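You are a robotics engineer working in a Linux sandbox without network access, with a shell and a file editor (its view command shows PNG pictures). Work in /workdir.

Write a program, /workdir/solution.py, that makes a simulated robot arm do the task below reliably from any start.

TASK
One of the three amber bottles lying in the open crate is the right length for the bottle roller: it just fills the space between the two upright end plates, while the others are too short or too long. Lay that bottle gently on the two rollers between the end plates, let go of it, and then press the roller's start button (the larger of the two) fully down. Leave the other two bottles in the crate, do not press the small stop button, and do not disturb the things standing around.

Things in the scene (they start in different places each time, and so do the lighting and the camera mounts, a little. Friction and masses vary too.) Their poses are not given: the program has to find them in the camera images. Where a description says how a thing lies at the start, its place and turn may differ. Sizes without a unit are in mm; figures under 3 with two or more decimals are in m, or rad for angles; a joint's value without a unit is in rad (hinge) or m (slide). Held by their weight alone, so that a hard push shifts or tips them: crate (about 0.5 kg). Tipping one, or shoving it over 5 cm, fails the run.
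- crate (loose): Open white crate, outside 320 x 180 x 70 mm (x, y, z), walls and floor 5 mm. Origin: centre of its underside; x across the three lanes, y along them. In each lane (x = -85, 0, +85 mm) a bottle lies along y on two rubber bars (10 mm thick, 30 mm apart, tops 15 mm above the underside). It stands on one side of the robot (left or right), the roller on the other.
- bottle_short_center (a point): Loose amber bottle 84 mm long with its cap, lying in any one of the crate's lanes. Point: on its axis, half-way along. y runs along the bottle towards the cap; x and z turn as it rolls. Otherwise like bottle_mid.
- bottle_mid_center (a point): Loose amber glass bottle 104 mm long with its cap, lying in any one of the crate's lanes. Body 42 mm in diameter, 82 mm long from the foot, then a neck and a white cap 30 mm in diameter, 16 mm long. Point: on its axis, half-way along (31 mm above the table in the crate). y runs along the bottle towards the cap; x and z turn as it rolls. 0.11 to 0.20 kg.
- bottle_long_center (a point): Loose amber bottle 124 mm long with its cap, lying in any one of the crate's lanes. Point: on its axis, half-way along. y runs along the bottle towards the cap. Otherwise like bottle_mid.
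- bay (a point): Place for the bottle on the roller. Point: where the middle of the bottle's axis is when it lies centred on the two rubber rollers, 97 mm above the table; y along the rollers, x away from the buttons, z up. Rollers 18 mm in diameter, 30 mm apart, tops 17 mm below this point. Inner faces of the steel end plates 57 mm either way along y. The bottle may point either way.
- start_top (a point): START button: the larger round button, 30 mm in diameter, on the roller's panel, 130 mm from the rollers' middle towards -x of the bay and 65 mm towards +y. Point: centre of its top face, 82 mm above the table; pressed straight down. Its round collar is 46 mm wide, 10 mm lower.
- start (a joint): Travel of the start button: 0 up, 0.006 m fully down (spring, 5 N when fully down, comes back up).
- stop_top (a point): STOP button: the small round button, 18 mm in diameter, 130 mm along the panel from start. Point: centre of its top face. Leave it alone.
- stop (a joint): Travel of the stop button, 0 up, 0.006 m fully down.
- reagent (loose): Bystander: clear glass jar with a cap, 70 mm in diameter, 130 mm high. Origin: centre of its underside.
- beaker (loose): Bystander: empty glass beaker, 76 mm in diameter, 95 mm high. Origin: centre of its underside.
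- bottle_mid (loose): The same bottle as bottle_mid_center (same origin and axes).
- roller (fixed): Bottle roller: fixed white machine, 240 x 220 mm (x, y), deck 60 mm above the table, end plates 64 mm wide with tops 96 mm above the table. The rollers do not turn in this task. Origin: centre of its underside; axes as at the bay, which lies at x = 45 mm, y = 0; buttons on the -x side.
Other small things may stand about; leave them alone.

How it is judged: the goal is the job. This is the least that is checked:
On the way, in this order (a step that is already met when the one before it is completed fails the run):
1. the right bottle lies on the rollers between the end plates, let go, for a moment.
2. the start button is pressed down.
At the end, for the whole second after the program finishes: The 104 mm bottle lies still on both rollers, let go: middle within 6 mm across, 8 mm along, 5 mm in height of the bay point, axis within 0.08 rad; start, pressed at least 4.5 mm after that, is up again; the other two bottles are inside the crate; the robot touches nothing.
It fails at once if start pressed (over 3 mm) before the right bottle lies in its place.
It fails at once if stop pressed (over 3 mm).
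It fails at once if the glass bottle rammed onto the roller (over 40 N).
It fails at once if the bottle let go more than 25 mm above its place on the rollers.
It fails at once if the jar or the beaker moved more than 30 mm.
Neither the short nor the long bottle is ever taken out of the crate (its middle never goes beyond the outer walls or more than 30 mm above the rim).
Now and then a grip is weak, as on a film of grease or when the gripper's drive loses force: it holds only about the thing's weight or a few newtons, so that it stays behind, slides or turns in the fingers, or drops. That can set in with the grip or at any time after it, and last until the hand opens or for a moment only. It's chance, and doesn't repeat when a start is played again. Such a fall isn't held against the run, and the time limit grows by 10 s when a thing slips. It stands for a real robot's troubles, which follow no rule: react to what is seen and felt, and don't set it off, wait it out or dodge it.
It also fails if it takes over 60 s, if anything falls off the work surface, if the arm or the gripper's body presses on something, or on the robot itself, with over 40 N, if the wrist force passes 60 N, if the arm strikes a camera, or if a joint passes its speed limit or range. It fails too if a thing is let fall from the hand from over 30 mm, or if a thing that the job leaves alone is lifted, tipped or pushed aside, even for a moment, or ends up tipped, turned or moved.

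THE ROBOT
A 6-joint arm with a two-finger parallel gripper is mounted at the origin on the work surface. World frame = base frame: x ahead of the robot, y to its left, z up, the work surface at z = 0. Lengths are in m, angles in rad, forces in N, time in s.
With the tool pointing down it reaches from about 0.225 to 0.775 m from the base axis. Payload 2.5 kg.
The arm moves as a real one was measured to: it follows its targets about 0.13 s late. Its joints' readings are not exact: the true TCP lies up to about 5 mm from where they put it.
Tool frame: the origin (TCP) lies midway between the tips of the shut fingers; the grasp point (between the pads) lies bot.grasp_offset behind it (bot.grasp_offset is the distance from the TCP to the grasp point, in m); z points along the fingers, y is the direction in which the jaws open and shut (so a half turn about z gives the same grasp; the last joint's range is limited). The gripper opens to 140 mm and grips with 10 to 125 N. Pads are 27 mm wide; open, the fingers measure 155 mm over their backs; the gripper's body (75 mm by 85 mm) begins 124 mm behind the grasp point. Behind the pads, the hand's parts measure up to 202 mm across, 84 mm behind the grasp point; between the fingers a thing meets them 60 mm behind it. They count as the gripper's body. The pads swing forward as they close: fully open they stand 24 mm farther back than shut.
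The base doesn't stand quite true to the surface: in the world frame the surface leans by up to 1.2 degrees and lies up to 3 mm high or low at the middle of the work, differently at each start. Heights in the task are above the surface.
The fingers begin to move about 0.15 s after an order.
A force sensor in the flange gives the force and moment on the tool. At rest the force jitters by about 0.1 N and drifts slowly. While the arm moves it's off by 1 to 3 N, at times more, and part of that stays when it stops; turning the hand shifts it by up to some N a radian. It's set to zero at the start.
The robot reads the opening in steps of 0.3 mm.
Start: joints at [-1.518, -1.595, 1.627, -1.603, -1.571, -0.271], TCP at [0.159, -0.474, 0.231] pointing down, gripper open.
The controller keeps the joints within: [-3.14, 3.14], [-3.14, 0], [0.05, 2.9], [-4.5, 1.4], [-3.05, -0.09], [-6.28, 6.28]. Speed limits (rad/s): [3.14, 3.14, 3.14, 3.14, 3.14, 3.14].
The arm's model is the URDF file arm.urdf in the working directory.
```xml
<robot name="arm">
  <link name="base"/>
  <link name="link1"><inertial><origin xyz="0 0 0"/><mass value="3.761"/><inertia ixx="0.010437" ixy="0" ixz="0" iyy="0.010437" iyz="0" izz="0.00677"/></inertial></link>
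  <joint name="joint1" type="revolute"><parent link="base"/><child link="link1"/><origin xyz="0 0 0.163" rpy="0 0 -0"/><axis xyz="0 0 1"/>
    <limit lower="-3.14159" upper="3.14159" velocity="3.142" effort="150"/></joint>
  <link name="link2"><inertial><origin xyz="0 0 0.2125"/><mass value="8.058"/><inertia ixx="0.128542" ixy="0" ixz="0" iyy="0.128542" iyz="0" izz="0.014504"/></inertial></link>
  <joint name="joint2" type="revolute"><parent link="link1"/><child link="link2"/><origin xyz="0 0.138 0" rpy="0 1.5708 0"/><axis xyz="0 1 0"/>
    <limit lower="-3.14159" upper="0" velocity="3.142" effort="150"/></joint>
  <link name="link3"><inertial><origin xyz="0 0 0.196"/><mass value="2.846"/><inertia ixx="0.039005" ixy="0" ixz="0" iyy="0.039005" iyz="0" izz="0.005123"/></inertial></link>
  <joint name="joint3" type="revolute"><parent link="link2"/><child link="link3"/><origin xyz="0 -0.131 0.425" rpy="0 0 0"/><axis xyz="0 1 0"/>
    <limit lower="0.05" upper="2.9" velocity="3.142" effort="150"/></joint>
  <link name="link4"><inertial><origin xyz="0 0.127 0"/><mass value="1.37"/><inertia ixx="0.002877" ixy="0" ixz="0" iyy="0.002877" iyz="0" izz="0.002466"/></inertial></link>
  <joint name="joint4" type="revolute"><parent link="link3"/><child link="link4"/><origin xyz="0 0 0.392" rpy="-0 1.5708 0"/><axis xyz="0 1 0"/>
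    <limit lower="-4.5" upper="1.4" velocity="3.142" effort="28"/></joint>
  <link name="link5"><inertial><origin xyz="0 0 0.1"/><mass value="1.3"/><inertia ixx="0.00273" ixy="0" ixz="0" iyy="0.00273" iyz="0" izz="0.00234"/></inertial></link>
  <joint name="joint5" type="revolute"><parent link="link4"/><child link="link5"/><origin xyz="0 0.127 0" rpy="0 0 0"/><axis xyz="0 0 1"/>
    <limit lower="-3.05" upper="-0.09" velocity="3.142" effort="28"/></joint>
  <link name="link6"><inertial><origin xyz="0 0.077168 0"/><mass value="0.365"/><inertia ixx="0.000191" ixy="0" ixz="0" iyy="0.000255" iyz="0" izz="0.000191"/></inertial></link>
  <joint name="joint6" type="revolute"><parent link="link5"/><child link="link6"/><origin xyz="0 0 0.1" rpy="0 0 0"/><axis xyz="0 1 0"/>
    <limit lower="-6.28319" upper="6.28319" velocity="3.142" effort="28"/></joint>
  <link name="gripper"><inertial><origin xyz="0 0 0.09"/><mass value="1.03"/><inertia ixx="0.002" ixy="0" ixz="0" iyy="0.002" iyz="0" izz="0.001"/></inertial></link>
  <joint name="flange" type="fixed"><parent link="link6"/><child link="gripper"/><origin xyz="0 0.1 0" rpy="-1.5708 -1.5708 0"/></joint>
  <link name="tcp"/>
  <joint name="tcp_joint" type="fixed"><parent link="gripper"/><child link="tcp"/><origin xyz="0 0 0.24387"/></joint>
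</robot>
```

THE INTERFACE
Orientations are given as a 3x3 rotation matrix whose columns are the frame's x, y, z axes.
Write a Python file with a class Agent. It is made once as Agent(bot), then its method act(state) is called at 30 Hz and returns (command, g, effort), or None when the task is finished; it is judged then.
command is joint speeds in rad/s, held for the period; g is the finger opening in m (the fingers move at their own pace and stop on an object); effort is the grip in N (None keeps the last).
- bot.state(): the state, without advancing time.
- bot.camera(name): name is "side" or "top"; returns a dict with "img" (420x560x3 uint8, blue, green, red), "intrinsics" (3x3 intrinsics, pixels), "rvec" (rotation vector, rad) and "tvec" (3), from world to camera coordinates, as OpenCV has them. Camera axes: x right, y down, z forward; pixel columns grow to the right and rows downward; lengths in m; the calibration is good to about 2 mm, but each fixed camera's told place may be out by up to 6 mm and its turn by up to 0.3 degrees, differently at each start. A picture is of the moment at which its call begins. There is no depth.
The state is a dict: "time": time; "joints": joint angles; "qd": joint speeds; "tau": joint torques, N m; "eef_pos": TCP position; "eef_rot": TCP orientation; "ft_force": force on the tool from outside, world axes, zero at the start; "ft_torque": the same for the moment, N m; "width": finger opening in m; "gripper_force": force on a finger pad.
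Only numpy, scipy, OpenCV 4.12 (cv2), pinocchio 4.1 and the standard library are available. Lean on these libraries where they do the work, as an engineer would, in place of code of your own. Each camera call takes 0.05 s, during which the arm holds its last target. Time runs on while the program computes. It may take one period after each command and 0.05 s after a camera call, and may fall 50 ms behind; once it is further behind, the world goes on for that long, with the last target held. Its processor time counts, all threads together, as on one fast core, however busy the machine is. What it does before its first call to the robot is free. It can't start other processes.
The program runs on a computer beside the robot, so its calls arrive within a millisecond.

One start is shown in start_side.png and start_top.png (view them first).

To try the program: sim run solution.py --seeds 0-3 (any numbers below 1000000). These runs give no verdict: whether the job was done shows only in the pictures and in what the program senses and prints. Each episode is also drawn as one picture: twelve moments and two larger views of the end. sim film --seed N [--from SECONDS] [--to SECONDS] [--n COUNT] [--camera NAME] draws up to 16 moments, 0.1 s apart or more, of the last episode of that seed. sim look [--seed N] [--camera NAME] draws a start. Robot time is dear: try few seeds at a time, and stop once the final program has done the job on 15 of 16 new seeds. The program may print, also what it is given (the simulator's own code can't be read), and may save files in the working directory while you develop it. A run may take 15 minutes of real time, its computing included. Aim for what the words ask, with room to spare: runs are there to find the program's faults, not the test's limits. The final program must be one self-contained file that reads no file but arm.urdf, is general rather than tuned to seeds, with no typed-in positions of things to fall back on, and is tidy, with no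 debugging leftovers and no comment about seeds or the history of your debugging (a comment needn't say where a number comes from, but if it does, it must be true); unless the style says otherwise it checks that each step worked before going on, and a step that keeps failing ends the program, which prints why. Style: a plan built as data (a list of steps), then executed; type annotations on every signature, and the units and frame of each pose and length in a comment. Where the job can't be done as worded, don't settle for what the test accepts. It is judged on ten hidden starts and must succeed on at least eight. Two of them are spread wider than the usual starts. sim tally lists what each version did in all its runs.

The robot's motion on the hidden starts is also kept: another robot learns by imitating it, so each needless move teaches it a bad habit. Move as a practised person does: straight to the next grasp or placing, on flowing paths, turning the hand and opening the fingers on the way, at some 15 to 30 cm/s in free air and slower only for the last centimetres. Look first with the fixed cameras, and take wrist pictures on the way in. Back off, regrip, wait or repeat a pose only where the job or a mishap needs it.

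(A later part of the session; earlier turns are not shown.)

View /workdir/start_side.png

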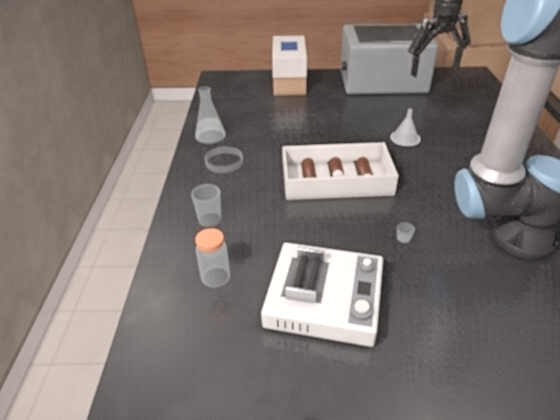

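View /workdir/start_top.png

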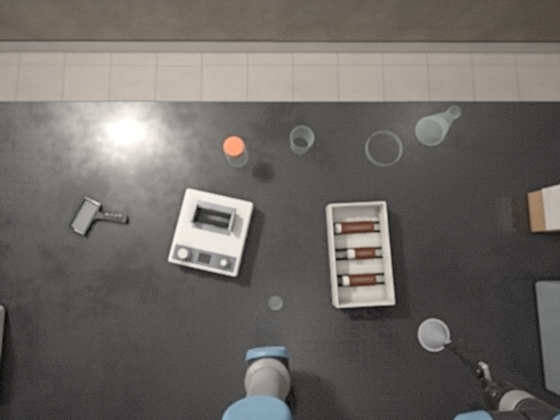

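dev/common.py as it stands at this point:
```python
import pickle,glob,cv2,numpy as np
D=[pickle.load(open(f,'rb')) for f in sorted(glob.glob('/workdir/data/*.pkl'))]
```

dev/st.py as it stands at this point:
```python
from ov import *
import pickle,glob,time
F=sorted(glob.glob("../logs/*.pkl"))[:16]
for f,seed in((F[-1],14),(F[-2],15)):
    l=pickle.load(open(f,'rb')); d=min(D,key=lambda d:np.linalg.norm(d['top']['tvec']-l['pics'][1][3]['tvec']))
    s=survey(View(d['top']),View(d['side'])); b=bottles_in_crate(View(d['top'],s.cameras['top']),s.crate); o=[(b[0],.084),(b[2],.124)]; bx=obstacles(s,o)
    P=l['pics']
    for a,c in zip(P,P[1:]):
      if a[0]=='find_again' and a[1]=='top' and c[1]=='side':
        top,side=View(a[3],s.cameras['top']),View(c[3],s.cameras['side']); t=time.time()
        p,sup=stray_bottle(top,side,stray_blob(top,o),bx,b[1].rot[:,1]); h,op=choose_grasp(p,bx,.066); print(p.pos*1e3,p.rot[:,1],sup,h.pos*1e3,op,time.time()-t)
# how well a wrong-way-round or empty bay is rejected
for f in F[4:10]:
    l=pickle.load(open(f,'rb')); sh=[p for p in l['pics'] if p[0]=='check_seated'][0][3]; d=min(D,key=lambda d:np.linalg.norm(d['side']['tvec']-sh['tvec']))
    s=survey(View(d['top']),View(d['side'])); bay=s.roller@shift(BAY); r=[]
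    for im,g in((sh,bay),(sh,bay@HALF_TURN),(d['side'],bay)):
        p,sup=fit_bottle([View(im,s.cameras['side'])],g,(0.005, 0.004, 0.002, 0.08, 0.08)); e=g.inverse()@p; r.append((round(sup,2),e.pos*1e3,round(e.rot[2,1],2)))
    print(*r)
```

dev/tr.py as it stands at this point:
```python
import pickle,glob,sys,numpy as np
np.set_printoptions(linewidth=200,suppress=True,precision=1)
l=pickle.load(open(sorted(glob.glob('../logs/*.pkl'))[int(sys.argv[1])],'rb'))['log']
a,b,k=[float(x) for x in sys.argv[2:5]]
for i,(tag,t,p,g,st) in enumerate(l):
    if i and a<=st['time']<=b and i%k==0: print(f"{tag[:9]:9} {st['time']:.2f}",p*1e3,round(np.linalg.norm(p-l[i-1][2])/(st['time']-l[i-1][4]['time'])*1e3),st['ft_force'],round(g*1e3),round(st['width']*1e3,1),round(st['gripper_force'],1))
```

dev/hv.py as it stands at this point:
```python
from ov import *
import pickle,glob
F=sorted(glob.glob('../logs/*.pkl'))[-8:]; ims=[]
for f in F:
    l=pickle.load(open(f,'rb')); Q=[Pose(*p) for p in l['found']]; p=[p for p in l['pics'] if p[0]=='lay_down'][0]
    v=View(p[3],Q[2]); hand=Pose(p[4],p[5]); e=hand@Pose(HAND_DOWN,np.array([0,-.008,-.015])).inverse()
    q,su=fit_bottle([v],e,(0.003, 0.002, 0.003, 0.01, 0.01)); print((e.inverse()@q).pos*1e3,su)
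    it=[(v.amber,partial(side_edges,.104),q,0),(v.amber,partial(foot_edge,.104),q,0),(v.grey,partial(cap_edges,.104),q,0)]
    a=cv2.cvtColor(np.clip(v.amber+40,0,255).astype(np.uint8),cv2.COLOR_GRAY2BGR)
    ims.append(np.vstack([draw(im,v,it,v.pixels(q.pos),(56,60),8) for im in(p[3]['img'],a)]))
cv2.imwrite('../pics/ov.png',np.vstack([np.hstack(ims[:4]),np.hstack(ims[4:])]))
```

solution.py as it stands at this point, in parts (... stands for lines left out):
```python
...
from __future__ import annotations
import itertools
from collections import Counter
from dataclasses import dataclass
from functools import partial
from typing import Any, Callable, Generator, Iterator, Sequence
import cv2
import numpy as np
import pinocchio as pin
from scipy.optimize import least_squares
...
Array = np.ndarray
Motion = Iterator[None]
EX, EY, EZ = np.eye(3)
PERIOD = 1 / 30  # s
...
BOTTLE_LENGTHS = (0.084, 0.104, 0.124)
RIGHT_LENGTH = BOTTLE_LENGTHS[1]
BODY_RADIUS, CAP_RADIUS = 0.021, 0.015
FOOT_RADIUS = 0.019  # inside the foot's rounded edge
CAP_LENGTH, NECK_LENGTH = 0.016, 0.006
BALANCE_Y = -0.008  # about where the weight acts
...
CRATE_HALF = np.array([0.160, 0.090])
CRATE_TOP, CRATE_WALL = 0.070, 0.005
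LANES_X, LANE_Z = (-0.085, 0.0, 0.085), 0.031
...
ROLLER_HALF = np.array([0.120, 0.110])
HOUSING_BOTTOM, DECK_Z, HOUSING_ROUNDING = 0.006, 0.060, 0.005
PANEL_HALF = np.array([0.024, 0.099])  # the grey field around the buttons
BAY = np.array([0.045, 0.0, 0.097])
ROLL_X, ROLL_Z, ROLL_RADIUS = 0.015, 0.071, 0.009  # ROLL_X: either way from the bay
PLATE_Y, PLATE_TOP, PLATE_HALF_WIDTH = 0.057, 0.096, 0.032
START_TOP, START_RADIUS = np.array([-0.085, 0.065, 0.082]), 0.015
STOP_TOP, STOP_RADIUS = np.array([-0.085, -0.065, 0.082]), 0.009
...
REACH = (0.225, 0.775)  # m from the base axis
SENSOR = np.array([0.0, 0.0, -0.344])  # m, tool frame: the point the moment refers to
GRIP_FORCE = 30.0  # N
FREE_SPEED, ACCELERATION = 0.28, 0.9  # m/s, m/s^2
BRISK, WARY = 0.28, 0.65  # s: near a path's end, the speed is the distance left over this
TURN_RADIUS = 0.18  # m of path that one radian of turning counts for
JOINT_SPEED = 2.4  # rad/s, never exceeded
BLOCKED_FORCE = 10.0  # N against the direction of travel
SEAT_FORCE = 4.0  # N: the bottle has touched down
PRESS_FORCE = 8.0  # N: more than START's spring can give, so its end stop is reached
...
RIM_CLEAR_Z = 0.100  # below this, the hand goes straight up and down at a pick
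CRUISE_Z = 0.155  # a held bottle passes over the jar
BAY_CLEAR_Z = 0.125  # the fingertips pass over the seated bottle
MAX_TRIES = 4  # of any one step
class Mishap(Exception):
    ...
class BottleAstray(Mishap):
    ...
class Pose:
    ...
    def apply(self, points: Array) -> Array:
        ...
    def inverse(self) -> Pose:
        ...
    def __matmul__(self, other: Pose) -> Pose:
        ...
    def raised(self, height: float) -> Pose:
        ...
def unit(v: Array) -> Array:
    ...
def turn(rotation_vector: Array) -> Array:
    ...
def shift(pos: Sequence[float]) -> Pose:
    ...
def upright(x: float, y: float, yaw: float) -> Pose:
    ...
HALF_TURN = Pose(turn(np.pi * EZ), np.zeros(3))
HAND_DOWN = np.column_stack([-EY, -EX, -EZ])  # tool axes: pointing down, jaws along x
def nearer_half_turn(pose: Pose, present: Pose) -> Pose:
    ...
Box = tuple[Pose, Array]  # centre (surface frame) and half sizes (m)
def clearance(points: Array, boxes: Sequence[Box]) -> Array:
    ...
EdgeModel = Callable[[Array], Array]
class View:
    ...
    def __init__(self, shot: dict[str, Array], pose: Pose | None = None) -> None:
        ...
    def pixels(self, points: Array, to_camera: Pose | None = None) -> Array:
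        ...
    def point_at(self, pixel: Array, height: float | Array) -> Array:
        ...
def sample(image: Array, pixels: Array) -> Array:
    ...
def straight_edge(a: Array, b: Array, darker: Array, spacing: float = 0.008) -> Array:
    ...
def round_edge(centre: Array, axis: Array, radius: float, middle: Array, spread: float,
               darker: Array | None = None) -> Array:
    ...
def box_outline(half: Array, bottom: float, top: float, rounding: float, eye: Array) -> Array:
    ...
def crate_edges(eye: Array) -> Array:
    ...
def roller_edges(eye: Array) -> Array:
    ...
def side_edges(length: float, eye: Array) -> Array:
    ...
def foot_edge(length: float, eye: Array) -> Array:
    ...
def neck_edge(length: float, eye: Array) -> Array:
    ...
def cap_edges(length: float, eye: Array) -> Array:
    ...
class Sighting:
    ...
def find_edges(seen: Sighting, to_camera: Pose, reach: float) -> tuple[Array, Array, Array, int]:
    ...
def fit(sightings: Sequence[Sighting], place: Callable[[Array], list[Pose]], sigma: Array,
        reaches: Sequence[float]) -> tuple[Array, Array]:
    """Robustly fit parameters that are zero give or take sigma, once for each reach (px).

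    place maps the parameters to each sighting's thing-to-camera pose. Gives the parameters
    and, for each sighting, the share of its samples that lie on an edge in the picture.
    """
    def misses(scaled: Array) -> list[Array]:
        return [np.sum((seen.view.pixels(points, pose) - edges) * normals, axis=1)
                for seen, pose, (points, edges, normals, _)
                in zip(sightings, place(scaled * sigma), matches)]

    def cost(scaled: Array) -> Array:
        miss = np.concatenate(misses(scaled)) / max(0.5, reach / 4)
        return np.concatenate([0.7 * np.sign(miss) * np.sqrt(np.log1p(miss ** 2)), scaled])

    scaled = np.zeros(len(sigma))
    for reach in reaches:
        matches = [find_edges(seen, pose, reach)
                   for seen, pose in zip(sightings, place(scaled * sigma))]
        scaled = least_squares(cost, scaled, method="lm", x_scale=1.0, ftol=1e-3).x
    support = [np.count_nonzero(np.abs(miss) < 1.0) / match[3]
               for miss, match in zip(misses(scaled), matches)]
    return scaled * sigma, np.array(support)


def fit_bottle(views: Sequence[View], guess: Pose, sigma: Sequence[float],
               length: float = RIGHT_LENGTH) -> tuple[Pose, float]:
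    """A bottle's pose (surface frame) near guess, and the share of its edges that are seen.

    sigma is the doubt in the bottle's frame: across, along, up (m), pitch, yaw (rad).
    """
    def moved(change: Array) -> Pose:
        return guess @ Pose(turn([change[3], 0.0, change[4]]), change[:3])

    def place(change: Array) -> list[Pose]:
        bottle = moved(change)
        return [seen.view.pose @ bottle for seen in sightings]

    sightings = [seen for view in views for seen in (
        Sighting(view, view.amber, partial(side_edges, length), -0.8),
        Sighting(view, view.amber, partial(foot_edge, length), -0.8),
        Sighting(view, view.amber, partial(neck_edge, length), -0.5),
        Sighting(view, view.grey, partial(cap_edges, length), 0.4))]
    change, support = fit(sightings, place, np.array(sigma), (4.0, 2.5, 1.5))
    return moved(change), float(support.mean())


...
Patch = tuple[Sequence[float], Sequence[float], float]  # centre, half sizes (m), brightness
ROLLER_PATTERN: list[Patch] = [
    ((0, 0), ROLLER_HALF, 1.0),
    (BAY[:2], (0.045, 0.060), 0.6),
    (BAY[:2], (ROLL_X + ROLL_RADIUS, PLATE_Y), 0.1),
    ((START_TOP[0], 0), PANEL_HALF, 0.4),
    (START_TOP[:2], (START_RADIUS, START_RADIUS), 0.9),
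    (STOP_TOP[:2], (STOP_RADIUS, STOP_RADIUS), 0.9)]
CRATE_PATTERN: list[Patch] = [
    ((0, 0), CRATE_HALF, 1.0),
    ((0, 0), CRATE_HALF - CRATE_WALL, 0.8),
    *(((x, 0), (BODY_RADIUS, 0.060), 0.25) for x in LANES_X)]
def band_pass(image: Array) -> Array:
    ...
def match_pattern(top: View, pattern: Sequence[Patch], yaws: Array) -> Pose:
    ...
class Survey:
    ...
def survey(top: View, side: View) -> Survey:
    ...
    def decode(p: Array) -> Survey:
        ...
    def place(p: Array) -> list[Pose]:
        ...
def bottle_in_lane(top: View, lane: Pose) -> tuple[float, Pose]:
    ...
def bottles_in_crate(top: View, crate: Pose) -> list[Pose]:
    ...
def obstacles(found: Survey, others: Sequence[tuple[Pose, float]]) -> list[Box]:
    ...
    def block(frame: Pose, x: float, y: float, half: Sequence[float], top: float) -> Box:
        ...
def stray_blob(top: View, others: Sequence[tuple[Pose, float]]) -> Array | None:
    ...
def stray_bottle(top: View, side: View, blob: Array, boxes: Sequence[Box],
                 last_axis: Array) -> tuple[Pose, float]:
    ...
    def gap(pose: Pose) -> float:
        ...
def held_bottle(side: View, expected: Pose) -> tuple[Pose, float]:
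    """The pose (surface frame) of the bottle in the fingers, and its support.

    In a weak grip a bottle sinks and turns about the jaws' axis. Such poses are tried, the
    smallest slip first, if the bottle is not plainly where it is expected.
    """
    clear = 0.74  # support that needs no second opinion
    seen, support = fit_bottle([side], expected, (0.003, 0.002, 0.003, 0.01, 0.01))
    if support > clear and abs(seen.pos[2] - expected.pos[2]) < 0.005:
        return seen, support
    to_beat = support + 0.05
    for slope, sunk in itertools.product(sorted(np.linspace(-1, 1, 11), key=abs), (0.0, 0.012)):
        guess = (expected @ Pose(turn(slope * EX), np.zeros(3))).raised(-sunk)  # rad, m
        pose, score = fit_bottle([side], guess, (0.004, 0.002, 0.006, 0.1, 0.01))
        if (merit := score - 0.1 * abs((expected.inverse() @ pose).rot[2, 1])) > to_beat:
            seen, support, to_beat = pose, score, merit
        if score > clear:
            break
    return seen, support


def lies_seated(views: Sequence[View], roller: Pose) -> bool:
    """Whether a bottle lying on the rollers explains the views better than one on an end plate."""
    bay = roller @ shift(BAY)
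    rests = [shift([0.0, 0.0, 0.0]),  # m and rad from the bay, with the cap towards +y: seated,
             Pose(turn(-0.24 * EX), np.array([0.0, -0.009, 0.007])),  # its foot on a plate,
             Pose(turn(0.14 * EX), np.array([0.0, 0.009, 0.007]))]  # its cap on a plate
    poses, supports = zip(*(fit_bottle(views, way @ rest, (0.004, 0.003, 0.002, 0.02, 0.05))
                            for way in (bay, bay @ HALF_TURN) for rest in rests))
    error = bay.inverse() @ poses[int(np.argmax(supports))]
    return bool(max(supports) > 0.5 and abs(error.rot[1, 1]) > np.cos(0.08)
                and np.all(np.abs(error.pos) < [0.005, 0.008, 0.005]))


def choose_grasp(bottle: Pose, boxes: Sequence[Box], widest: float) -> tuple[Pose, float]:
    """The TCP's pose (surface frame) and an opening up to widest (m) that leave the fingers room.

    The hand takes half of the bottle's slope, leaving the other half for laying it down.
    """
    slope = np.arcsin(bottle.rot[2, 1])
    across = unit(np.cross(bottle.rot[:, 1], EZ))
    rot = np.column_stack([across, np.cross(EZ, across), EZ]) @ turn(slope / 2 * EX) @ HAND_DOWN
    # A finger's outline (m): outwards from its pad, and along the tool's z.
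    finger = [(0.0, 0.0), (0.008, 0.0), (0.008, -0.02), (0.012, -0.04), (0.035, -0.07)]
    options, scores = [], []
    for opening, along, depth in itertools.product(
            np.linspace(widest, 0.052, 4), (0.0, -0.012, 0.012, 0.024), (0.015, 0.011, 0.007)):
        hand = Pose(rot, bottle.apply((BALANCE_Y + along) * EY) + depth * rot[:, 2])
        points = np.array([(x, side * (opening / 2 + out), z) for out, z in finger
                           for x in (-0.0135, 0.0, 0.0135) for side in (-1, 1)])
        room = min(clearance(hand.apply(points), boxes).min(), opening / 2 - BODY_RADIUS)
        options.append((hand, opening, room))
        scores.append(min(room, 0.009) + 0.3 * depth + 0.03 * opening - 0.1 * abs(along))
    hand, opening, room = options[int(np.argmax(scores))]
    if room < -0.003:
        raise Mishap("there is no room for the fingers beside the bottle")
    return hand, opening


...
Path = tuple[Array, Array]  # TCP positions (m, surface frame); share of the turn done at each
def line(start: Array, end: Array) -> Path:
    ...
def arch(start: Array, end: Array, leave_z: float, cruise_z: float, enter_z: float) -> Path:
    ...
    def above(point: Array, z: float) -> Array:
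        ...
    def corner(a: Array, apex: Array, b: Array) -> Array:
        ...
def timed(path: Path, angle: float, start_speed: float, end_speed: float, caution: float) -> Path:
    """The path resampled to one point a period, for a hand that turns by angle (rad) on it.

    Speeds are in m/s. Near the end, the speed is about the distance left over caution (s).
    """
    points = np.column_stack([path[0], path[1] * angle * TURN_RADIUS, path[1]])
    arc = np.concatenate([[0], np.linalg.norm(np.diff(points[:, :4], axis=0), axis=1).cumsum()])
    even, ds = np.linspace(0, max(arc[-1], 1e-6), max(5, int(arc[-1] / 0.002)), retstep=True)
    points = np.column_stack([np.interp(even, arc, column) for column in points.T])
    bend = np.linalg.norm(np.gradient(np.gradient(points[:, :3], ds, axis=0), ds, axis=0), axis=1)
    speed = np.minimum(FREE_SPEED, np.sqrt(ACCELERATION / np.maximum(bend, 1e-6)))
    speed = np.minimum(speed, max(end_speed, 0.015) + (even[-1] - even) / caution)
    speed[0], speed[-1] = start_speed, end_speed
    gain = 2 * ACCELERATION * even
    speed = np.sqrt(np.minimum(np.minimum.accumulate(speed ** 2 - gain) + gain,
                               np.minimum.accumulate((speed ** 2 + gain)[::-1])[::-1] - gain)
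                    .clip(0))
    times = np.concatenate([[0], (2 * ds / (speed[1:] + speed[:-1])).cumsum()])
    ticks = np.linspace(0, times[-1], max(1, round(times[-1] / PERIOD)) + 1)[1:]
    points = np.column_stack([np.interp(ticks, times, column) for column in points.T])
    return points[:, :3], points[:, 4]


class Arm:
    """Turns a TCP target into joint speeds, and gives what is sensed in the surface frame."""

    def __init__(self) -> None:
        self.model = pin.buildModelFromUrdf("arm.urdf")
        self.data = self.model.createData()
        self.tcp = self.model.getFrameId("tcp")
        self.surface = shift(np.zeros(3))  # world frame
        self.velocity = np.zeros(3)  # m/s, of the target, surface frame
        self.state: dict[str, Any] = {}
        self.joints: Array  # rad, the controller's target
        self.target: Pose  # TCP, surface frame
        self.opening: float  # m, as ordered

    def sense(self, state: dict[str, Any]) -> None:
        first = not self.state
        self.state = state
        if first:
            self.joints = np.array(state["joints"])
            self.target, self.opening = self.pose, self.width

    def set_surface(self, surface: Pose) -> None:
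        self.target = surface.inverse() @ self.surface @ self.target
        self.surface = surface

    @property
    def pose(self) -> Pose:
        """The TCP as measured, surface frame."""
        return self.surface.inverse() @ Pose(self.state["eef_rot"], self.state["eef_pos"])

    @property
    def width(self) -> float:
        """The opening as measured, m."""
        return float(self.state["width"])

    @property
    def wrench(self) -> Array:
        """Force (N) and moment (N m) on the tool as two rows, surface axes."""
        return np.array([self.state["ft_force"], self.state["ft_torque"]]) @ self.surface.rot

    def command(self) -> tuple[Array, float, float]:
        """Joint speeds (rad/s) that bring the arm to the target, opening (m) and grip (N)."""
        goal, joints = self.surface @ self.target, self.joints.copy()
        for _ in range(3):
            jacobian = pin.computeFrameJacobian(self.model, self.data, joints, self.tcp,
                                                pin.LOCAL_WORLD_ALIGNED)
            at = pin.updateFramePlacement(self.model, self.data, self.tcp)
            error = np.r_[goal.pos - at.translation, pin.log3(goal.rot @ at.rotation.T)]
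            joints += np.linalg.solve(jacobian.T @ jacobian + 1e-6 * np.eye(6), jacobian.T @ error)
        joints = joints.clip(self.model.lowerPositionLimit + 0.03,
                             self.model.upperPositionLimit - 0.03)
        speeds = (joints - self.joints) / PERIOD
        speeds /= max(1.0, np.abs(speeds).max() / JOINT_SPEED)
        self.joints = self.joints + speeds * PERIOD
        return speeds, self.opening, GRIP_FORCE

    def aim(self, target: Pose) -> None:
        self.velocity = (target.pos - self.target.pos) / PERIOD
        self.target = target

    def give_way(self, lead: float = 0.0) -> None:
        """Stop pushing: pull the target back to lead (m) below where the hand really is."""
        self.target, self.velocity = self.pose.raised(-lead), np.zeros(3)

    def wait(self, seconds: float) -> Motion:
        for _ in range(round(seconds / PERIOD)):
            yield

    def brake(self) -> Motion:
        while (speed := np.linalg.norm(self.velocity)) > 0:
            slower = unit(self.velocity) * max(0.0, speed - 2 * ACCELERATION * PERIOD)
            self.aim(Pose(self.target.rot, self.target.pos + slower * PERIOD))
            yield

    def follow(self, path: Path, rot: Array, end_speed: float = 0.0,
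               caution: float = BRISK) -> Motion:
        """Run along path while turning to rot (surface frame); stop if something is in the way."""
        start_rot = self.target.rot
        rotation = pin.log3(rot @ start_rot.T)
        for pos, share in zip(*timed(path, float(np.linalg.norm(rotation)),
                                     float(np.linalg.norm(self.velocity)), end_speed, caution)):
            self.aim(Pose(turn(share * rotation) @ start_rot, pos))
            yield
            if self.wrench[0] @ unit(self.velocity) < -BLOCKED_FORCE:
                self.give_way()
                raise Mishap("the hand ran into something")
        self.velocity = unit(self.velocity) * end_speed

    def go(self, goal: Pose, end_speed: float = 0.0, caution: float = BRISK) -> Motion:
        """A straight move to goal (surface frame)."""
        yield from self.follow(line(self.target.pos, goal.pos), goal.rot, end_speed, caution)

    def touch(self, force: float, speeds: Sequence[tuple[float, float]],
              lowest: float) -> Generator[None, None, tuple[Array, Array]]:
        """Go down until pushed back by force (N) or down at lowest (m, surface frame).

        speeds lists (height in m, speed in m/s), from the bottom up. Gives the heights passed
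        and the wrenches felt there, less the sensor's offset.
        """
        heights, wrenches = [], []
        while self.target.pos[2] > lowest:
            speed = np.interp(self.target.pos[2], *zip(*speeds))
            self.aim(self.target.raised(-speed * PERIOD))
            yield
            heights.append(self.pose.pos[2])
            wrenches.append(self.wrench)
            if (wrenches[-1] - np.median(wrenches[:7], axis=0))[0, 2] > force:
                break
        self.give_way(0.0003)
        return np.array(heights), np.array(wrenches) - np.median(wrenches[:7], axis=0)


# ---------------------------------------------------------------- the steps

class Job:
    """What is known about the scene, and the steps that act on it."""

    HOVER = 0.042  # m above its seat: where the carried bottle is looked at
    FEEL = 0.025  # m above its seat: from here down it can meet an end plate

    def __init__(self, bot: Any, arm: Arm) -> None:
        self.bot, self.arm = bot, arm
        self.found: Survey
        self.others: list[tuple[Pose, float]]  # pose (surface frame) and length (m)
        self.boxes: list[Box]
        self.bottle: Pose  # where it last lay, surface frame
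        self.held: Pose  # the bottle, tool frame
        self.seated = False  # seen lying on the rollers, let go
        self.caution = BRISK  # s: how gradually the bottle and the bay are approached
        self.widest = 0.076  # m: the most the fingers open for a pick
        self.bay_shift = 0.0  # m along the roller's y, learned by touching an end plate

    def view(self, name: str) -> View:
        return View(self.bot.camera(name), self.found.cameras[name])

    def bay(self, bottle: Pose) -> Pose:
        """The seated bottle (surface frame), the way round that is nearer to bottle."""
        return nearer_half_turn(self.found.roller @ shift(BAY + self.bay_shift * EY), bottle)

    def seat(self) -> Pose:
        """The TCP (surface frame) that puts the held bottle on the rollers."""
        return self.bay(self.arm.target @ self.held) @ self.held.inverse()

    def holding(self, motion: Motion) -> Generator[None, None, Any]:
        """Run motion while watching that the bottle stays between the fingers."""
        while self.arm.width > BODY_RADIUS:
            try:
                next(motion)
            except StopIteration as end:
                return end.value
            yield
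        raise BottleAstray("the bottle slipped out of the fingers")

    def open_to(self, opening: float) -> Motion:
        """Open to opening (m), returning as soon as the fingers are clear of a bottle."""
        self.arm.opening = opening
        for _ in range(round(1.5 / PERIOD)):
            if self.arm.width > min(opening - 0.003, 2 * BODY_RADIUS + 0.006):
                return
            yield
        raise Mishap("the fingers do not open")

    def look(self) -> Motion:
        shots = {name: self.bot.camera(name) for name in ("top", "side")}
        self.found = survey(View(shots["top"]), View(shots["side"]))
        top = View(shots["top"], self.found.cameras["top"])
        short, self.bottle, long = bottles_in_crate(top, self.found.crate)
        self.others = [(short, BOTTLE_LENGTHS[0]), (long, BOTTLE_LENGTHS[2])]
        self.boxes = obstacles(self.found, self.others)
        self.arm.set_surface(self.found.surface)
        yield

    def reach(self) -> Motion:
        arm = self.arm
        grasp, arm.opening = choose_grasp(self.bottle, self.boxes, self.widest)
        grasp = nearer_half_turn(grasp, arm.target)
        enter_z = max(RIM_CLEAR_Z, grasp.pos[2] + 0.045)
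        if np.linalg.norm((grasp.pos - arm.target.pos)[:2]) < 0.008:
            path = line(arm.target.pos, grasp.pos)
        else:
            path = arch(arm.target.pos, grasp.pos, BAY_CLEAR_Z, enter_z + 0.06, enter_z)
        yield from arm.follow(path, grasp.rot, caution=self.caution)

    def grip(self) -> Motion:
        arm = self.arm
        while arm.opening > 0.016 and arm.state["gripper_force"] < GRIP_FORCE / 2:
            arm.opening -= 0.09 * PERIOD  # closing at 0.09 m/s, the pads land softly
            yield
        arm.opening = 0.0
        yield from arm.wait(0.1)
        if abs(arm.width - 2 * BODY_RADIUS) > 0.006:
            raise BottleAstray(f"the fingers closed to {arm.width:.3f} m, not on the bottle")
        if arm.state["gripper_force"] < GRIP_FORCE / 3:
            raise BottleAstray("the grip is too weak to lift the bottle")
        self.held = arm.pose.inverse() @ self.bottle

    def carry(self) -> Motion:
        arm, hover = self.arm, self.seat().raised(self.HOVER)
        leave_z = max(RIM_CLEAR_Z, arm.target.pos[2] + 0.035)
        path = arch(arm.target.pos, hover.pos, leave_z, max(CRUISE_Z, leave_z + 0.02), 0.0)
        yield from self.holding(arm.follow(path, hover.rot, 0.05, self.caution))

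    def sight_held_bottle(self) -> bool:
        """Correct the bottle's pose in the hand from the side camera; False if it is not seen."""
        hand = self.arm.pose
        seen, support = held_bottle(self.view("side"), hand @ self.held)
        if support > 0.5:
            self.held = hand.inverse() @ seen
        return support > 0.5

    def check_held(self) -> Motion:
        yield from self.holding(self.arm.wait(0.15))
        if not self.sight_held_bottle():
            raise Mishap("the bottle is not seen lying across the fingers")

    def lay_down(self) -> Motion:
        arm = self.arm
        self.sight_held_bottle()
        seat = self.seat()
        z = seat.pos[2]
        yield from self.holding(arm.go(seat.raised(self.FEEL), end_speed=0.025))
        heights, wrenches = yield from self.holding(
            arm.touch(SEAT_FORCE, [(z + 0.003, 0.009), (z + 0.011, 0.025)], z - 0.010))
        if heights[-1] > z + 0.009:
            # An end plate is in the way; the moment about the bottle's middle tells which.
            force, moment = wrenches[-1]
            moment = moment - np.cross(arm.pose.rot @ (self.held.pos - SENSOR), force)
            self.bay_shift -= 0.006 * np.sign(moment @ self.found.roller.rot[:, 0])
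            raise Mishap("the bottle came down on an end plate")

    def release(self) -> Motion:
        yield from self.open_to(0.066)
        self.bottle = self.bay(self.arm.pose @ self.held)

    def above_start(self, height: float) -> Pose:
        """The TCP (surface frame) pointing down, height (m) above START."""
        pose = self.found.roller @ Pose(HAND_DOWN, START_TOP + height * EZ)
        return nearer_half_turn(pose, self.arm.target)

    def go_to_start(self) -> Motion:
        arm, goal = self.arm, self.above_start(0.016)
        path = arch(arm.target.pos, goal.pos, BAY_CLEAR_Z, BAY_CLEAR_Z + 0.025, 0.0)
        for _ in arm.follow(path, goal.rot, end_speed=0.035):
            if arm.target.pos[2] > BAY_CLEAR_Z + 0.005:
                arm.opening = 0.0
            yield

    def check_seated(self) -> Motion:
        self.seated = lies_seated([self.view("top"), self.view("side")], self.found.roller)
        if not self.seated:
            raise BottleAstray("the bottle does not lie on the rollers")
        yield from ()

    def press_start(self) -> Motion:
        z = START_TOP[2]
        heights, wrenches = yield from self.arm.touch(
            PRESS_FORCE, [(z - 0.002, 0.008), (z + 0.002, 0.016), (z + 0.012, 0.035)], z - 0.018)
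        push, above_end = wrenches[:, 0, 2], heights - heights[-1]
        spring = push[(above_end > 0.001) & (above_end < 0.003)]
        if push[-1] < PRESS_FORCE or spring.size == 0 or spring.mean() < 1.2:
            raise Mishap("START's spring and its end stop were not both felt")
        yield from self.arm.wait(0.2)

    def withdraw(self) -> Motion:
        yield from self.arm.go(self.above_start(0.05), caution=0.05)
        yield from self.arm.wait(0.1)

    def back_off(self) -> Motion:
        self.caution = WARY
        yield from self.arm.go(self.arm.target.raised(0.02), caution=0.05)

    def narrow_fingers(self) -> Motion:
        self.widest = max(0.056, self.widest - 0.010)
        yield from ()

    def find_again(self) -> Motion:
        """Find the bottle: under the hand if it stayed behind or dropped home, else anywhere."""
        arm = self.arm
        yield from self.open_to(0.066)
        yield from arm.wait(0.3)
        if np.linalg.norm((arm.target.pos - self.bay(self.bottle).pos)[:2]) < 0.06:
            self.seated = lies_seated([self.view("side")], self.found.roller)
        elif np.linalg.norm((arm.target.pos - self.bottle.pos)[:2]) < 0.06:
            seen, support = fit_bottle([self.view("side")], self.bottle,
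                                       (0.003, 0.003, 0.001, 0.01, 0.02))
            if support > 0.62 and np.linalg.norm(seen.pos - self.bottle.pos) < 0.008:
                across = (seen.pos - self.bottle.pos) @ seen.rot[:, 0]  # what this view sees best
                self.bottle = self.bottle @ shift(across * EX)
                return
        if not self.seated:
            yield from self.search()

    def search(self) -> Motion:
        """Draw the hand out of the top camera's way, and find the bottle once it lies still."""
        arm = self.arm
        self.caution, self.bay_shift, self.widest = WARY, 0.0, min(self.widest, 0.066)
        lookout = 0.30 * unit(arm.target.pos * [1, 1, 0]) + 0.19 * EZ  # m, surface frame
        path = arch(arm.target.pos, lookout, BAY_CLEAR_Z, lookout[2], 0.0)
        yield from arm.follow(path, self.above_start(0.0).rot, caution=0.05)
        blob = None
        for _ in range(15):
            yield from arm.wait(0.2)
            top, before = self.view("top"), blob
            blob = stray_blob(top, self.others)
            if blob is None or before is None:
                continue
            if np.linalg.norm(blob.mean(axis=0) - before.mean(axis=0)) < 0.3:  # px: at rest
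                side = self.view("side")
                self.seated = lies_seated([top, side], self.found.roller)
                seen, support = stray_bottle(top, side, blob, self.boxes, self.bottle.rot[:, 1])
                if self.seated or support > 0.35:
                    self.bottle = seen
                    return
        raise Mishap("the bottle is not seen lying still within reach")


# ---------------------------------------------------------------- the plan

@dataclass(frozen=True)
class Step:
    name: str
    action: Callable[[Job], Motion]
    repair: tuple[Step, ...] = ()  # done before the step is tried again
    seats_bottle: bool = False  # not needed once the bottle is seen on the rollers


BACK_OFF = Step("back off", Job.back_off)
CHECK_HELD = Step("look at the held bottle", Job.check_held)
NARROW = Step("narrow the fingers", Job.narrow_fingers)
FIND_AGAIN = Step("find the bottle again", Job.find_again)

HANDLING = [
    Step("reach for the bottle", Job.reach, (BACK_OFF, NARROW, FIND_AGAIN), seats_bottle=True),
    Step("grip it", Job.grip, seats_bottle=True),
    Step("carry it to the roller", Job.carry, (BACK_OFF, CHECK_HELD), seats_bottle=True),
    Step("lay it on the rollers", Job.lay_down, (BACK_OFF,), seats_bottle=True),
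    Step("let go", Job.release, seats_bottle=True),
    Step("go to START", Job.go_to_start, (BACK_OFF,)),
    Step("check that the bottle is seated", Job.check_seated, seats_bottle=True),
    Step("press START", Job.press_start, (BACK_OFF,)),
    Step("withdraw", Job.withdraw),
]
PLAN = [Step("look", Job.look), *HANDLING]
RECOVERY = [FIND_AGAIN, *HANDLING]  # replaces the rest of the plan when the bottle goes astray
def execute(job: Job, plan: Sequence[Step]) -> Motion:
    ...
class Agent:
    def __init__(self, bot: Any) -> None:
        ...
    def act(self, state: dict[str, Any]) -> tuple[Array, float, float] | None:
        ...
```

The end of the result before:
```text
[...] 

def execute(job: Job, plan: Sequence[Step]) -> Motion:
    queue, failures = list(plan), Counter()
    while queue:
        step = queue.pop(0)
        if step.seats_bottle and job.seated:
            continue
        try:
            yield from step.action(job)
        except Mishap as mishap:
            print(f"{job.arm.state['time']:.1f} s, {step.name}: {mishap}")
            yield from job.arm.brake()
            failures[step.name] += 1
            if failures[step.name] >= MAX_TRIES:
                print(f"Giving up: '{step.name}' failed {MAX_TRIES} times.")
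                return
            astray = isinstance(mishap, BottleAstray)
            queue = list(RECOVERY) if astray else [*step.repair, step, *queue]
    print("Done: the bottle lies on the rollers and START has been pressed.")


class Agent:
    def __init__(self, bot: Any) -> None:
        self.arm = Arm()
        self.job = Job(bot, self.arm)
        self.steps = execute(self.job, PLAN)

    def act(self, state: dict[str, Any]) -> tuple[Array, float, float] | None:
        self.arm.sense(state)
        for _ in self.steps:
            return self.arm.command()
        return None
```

```bash
cd /workdir/dev; cat > cfg.py <<'E'
import pickle,glob,sys,types,numpy as np,itertools
from common import D
np.set_printoptions(linewidth=220,suppress=True,precision=2)
src=open('../solution.py').read()
def load(sup,w):
    m=types.ModuleType('m'); sys.modules['m']=m
    s=src.replace("np.count_nonzero(np.abs(miss) < 1.0)",sup).replace("float(support.mean())",f"float(support.reshape(-1,4).mean(0)@{w})")
    exec(s,m.__dict__); return m
m=load("np.count_nonzero(np.abs(miss) < 1.0)",[.25]*4); C=[];H=[]
for k,fn in enumerate(sorted(glob.glob('../logs/*.pkl'))[4:]):
    l=pickle.load(open(fn,'rb')); P=l['pics']
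    if 'found' in l: Q=[m.Pose(*p) for p in l['found']]; cams={'top':Q[1],'side':Q[2]}; rol=Q[3]
    else:
        d=min(D,key=lambda d:np.linalg.norm(d['side']['tvec']-P[-1][3]['tvec'])); s=m.survey(m.View(d['top']),m.View(d['side'])); cams=s.cameras; rol=s.roller
    V=lambda p:m.View(p[3],cams[p[1]])
    if k!=11: C.append((k!=16,[V(P[-2]),V(P[-1])],rol))
    pr=[(a,c) for a,c in zip(P,P[1:]) if (a[1],c[1])==('top','side') and a[0]==c[0]]
    if k>=17: 
        cs=[x for x in pr if x[0][0]=='check_seated']
        for x in cs: C.append((x is cs[-1],[V(x[0]),V(x[1])],rol))
    if k in(15,17,18): x=[x for x in pr if x[0][0]=='find_again'][0]; C.append((False,[V(x[0]),V(x[1])],rol))
    p=[p for p in P if p[0]=='lay_down']
    if p and not any(q[0] in('find_again','check_held') and q[2]<p[0][2] for q in P):
        p=p[0]; H.append((k,V(p),m.Pose(p[4],p[5])@m.Pose(m.HAND_DOWN,np.array([0,-.008,-.015])).inverse()))
for sup,w in itertools.product(["np.count_nonzero(np.abs(miss) < 1.0)","np.exp(-(miss/1.3)**2).sum()","np.exp(-(miss/1.8)**2).sum()"],[[.25]*4,[.27,.3,.13,.3]]):
    m=load(sup,w); fb=m.fit_bottle; R=[]
    def f(*a):
        r=fb(*a); R.append(r); return r
    m.fit_bottle=f; mar=[];bad=0;best=[]
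    for truth,v,rol in C:
        R.clear(); bad+=m.lies_seated(v,rol)!=truth
        lv=[s for p,s in R if abs(p.rot[2,1])<.08]; le=[s for p,s in R if abs(p.rot[2,1])>=.08]
        mar.append((max(lv)-max(le))*(1 if truth else -1)); best.append(max(lv+le))
    print(sup,w,'bad',bad,'margins',np.sort(mar)[:6],'minbest',round(min(best),2))
    o=[];n=[];su=[];wr=[]
    for k,v,e in H:
        R.clear(); p,s=m.held_bottle(v,e); r=e.inverse()@p; n.append(len(R)); su.append(s)
        if abs(r.rot[2,1])>.02: o.append((k,round(r.rot[2,1],2).item(),round(r.pos[2]*1e3)))
        if k!=9:
            A=[fb([v],(e@m.Pose(m.turn(sl*m.EX),np.zeros(3))).raised(-sk),(.004,.002,.006,.1,.01)) for sl in(-.4,-.2,0,.2,.4) for sk in(0,.012)]
            wr.append(max([0]+[s for p,s in A if abs((e.inverse()@p).rot[2,1])>.14]))
    print('    held',o,n,np.sort(su)[:4],'wrong max',np.sort(wr)[-3:])
E
python3 cfg.py
```

```text
np.count_nonzero(np.abs(miss) < 1.0) [0.25, 0.25, 0.25, 0.25] bad 1 margins [-0.06  0.01  0.04  0.06  0.06  0.07] minbest 0.72
    held [(1, -0.03, -3), (9, 0.32, -5), (19, -0.1, -5)] [1, 23, 1, 1, 1, 1, 23, 1, 6, 1, 2, 1, 1, 2, 2, 1, 2, 1, 1, 1, 23] [0.69 0.7  0.7  0.73] wrong max [0.66 0.67 0.75]
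np.count_nonzero(np.abs(miss) < 1.0) [0.27, 0.3, 0.13, 0.3] bad 1 margins [-0.08  0.03  0.06  0.06  0.08  0.08] minbest 0.72
    held [(9, 0.32, -5), (19, -0.1, -5), (23, -0.05, -3)] [1, 2, 1, 1, 1, 1, 1, 1, 6, 1, 2, 1, 4, 2, 1, 1, 5, 2, 1, 1, 23] [0.64 0.71 0.72 0.73] wrong max [0.67 0.67 0.71]
np.exp(-(miss/1.3)**2).sum() [0.25, 0.25, 0.25, 0.25] bad 1 margins [-0.01  0.04  0.06  0.06  0.07  0.07] minbest 0.69
    held [(9, 0.32, -5), (19, -0.1, -5), (21, -0.04, -1), (23, -0.05, -3)] [1, 23, 1, 1, 1, 1, 23, 1, 6, 1, 23, 2, 23, 2, 1, 2, 23, 2, 1, 1, 23] [0.62 0.66 0.67 0.68] wrong max [0.63 0.64 0.7 ]
np.exp(-(miss/1.3)**2).sum() [0.27, 0.3, 0.13, 0.3] bad 1 margins [-0.05  0.03  0.05  0.05  0.06  0.07] minbest 0.69
    held [(9, 0.32, -8), (19, -0.1, -5), (21, -0.04, -1), (22, -0.07, -7)] [1, 23, 1, 1, 23, 1, 2, 1, 7, 1, 23, 2, 23, 2, 1, 2, 23, 2, 1, 1, 23] [0.59 0.69 0.7  0.7 ] wrong max [0.64 0.65 0.66]
np.exp(-(miss/1.8)**2).sum() [0.25, 0.25, 0.25, 0.25] bad 1 margins [-0.    0.06  0.06  0.07  0.08  0.09] minbest 0.73
    held [(9, 0.32, -5), (19, -0.1, -5)] [1, 2, 1, 1, 1, 1, 1, 1, 6, 1, 1, 1, 1, 2, 1, 1, 4, 1, 1, 1, 23] [0.68 0.74 0.74 0.75] wrong max [0.67 0.69 0.74]
np.exp(-(miss/1.8)**2).sum() [0.27, 0.3, 0.13, 0.3] bad 1 margins [-0.04  0.05  0.05  0.06  0.07  0.09] minbest 0.74
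    held [(9, 0.32, -5), (19, -0.1, -5)] [1, 1, 1, 1, 1, 1, 1, 1, 6, 1, 1, 1, 23, 2, 1, 1, 4, 1, 1, 1, 23] [0.64 0.71 0.72 0.74] wrong max [0.67 0.67 0.7 ]
```

```bash
cd /workdir/dev; python3 - <<'E'
s=open('cfg.py').read().split("for sup,w in")[0]; exec(s)
import cv2
m=load("np.exp(-(miss/1.8)**2).sum()",[.25]*4); fb=m.fit_bottle; R=[]
def f(*a):
    r=fb(*a); R.append(r); return r
m.fit_bottle=f
for i,(truth,v,rol) in enumerate(C):
    R.clear(); ok=m.lies_seated(v,rol); bay=rol@m.shift(m.BAY)
    if ok!=truth or not truth:
        print(i,truth,ok,[(round(s,2),((bay.inverse()@p).pos*1e3).round(1).tolist(),round(float(p.rot[2,1]),2)) for p,s in R[:3]])
    if ok!=truth:
        cv2.imwrite('../pics/ov.png',np.vstack([np.hstack([cv2.resize(cv2.getRectSubPix(np.clip(c,0,255).astype(np.uint8),(64,64),tuple(x.pixels(bay.pos))),None,fx=8,fy=8,interpolation=cv2.INTER_CUBIC) for c in (x.grey,x.amber+40)]) for x in v]))
E
```

View /workdir/pics/ov.png

```text
15 False False [(0.65, [-0.2, 7.3, 4.6], 0.03), (0.25, [-0.7, -8.2, 6.1], -0.24), (0.84, [-0.1, 8.4, 4.9], 0.14)]
16 False False [(0.69, [-0.3, -7.3, -2.3], -0.02), (0.83, [0.6, -9.2, 6.0], -0.25), (0.42, [1.4, 7.6, 6.3], 0.14)]
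18 False False [(0.62, [-0.7, -6.4, -2.1], -0.02), (0.77, [0.5, -8.8, 5.5], -0.25), (0.4, [0.9, 7.6, 5.9], 0.13)]
20 False False [(0.71, [0.0, -6.7, -2.0], -0.02), (0.78, [0.7, -9.0, 5.7], -0.25), (0.41, [1.4, 7.6, 5.7], 0.14)]
22 False False [(0.73, [-0.9, -9.6, -3.7], -0.02), (0.8, [-1.5, -10.3, 5.9], -0.26), (0.4, [0.3, 13.3, 4.5], 0.12)]
24 False False [(0.73, [-1.2, -9.3, -3.2], -0.03), (0.8, [-1.8, -10.6, 6.2], -0.27), (0.39, [-0.2, 13.3, 4.5], 0.12)]
35 True False [(0.73, [-0.7, -2.6, -1.8], -0.02), (0.62, [-2.1, -4.5, 6.5], -0.24), (0.73, [-1.6, -2.4, 4.6], 0.13)]
```

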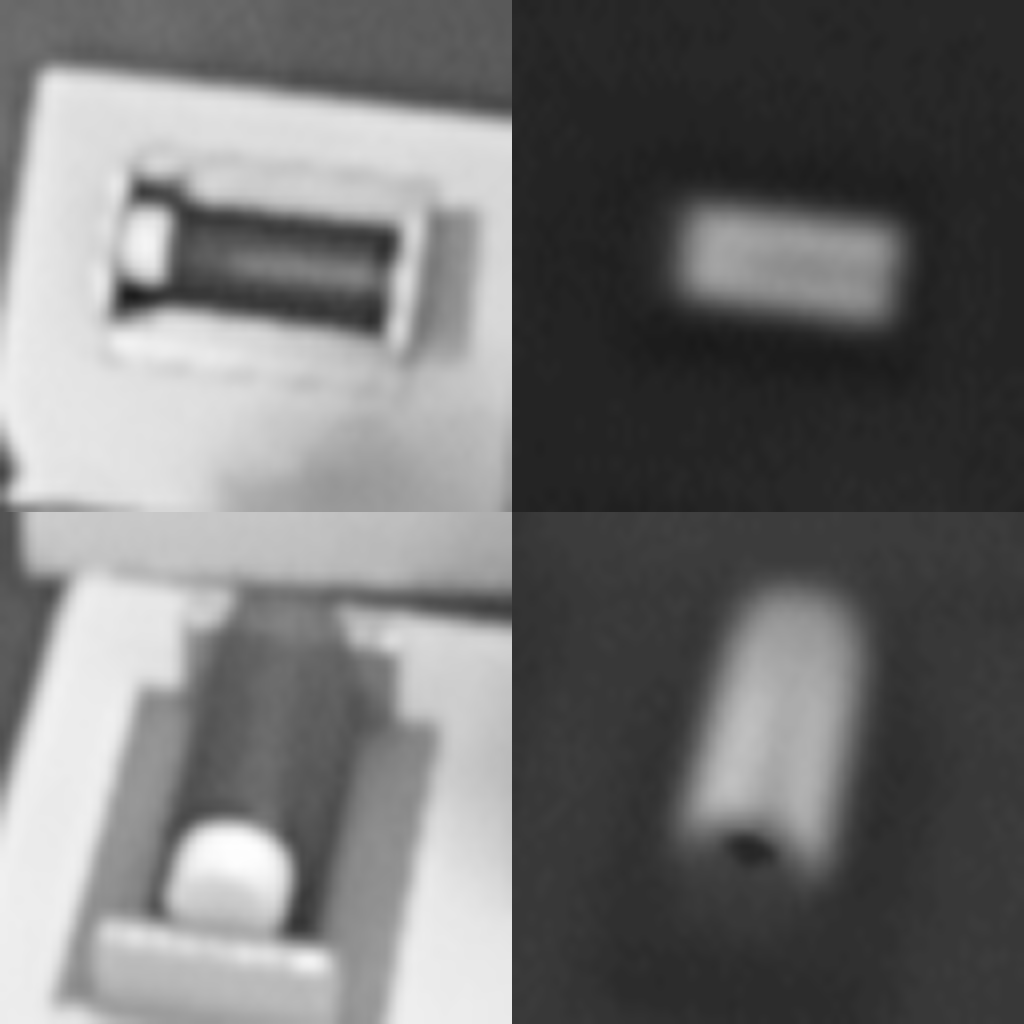

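```bash
cd /workdir; python3 - <<'E'
s=open('solution.py').read()
def rep(a,b):
    global s
    assert s.count(a)==1,a
    s=s.replace(a,b)
def between(a,b,new):
    global s
    i=s.index(a); j=s.index(b,i); s=s[:i]+new+s[j:]
between("    poses, supports = zip","def choose_grasp",'''    play = PLATE_Y - RIGHT_LENGTH / 2  # m the bottle can lie off centre between the plates
    seated, unseated = [0.0], [0.55]  # supports; a fit below 0.55 is no bottle
    for way, rest in itertools.product((bay, bay @ HALF_TURN), rests):
        pose, support = fit_bottle(views, way @ rest, (0.004, 0.003, 0.002, 0.02, 0.05))
        error = bay.inverse() @ pose
        level = abs(error.rot[1, 1]) > np.cos(0.08)
        if level and np.all(np.abs(error.pos) < [0.005, play + 0.002, 0.005]):
            seated.append(support)
        elif abs(error.pos[1]) > play:  # far enough along to be on a plate
            unseated.append(support)
    return max(seated) > max(unseated)


''')
rep("np.count_nonzero(np.abs(miss) < 1.0) / match[3]","np.exp(-(miss / 1.8) ** 2).sum() / match[3]")
rep("the share of its samples that lie on an edge in the picture.","its support: the share of its samples with an edge within a pixel or so.")
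rep("and the share of its edges that are seen.","and its support (0 to 1).")
rep("clear = 0.74","clear = 0.76")
rep("if support > 0.62 and","if support > 0.58 and")
rep("if self.seated or support > 0.35:","if self.seated or support > 0.4:")
open('solution.py','w').write(s)
E
awk 'length>100' solution.py; cd dev; python3 - <<'E'
s=open('cfg.py').read().split("for sup,w in")[0]; exec(s)
m=types.ModuleType('m'); sys.modules['m']=m; exec(src,m.__dict__)
print(len(C),[i for i,(t,v,r) in enumerate(C) if m.lies_seated(v,r)!=t],'side only',[(i,t) for i,(t,v,r) in enumerate(C) if m.lies_seated(v[1:],r)!=t])
o=[]
for d in D:
    s=m.survey(m.View(d['top']),m.View(d['side'])); b=m.bottles_in_crate(m.View(d['top'],s.cameras['top']),s.crate)[1]; v=m.View(d['side'],s.cameras['side'])
    o.append([m.fit_bottle([v],g,(0.003, 0.003, 0.001, 0.01, 0.02))[1] for g in(b,b@m.shift([.02,0,0]),b@m.shift([0,.02,0]))])
print(np.sort(o,0).T)
E
python3 st.py | head -5
```

```text
41 [] side only [(11, True)]
[[0.64 0.68 0.7  0.71 0.71 0.72 0.72 0.75 0.76 0.76 0.76 0.76 0.77 0.78 0.79 0.79 0.8  0.8  0.81 0.81 0.82 0.82 0.87 0.88]
 [0.05 0.08 0.1  0.12 0.13 0.13 0.14 0.15 0.16 0.18 0.18 0.19 0.19 0.19 0.2  0.22 0.23 0.25 0.25 0.25 0.25 0.27 0.28 0.32]
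 [0.12 0.17 0.24 0.25 0.26 0.28 0.29 0.34 0.35 0.39 0.42 0.45 0.57 0.57 0.58 0.65 0.67 0.69 0.69 0.71 0.73 0.74 0.75 0.87]]
[530.83  24.    19.08] [ 0.05 -1.   -0.01] 0.7097185690983828 [530.4   32.05   8.16] 0.066 0.7686159610748291
[529.98  25.18  22.02] [ 0.08 -1.   -0.06] 0.7622587353152068 [529.34  33.47  11.51] 0.066 0.7877593040466309
[530.43  24.95  21.27] [ 0.08 -1.   -0.05] 0.7201220387183191 [529.77  33.16  10.64] 0.066 0.7123885154724121
[530.28  24.93  21.6 ] [ 0.07 -1.   -0.05] 0.7336388962313243 [529.69  33.2   11.03] 0.066 0.7541465759277344
[703.92 -48.01  19.49] [ 0.11  0.99 -0.02] 0.8238914704452992 [703.05 -56.1    8.68] 0.066 0.2835721969604492
```

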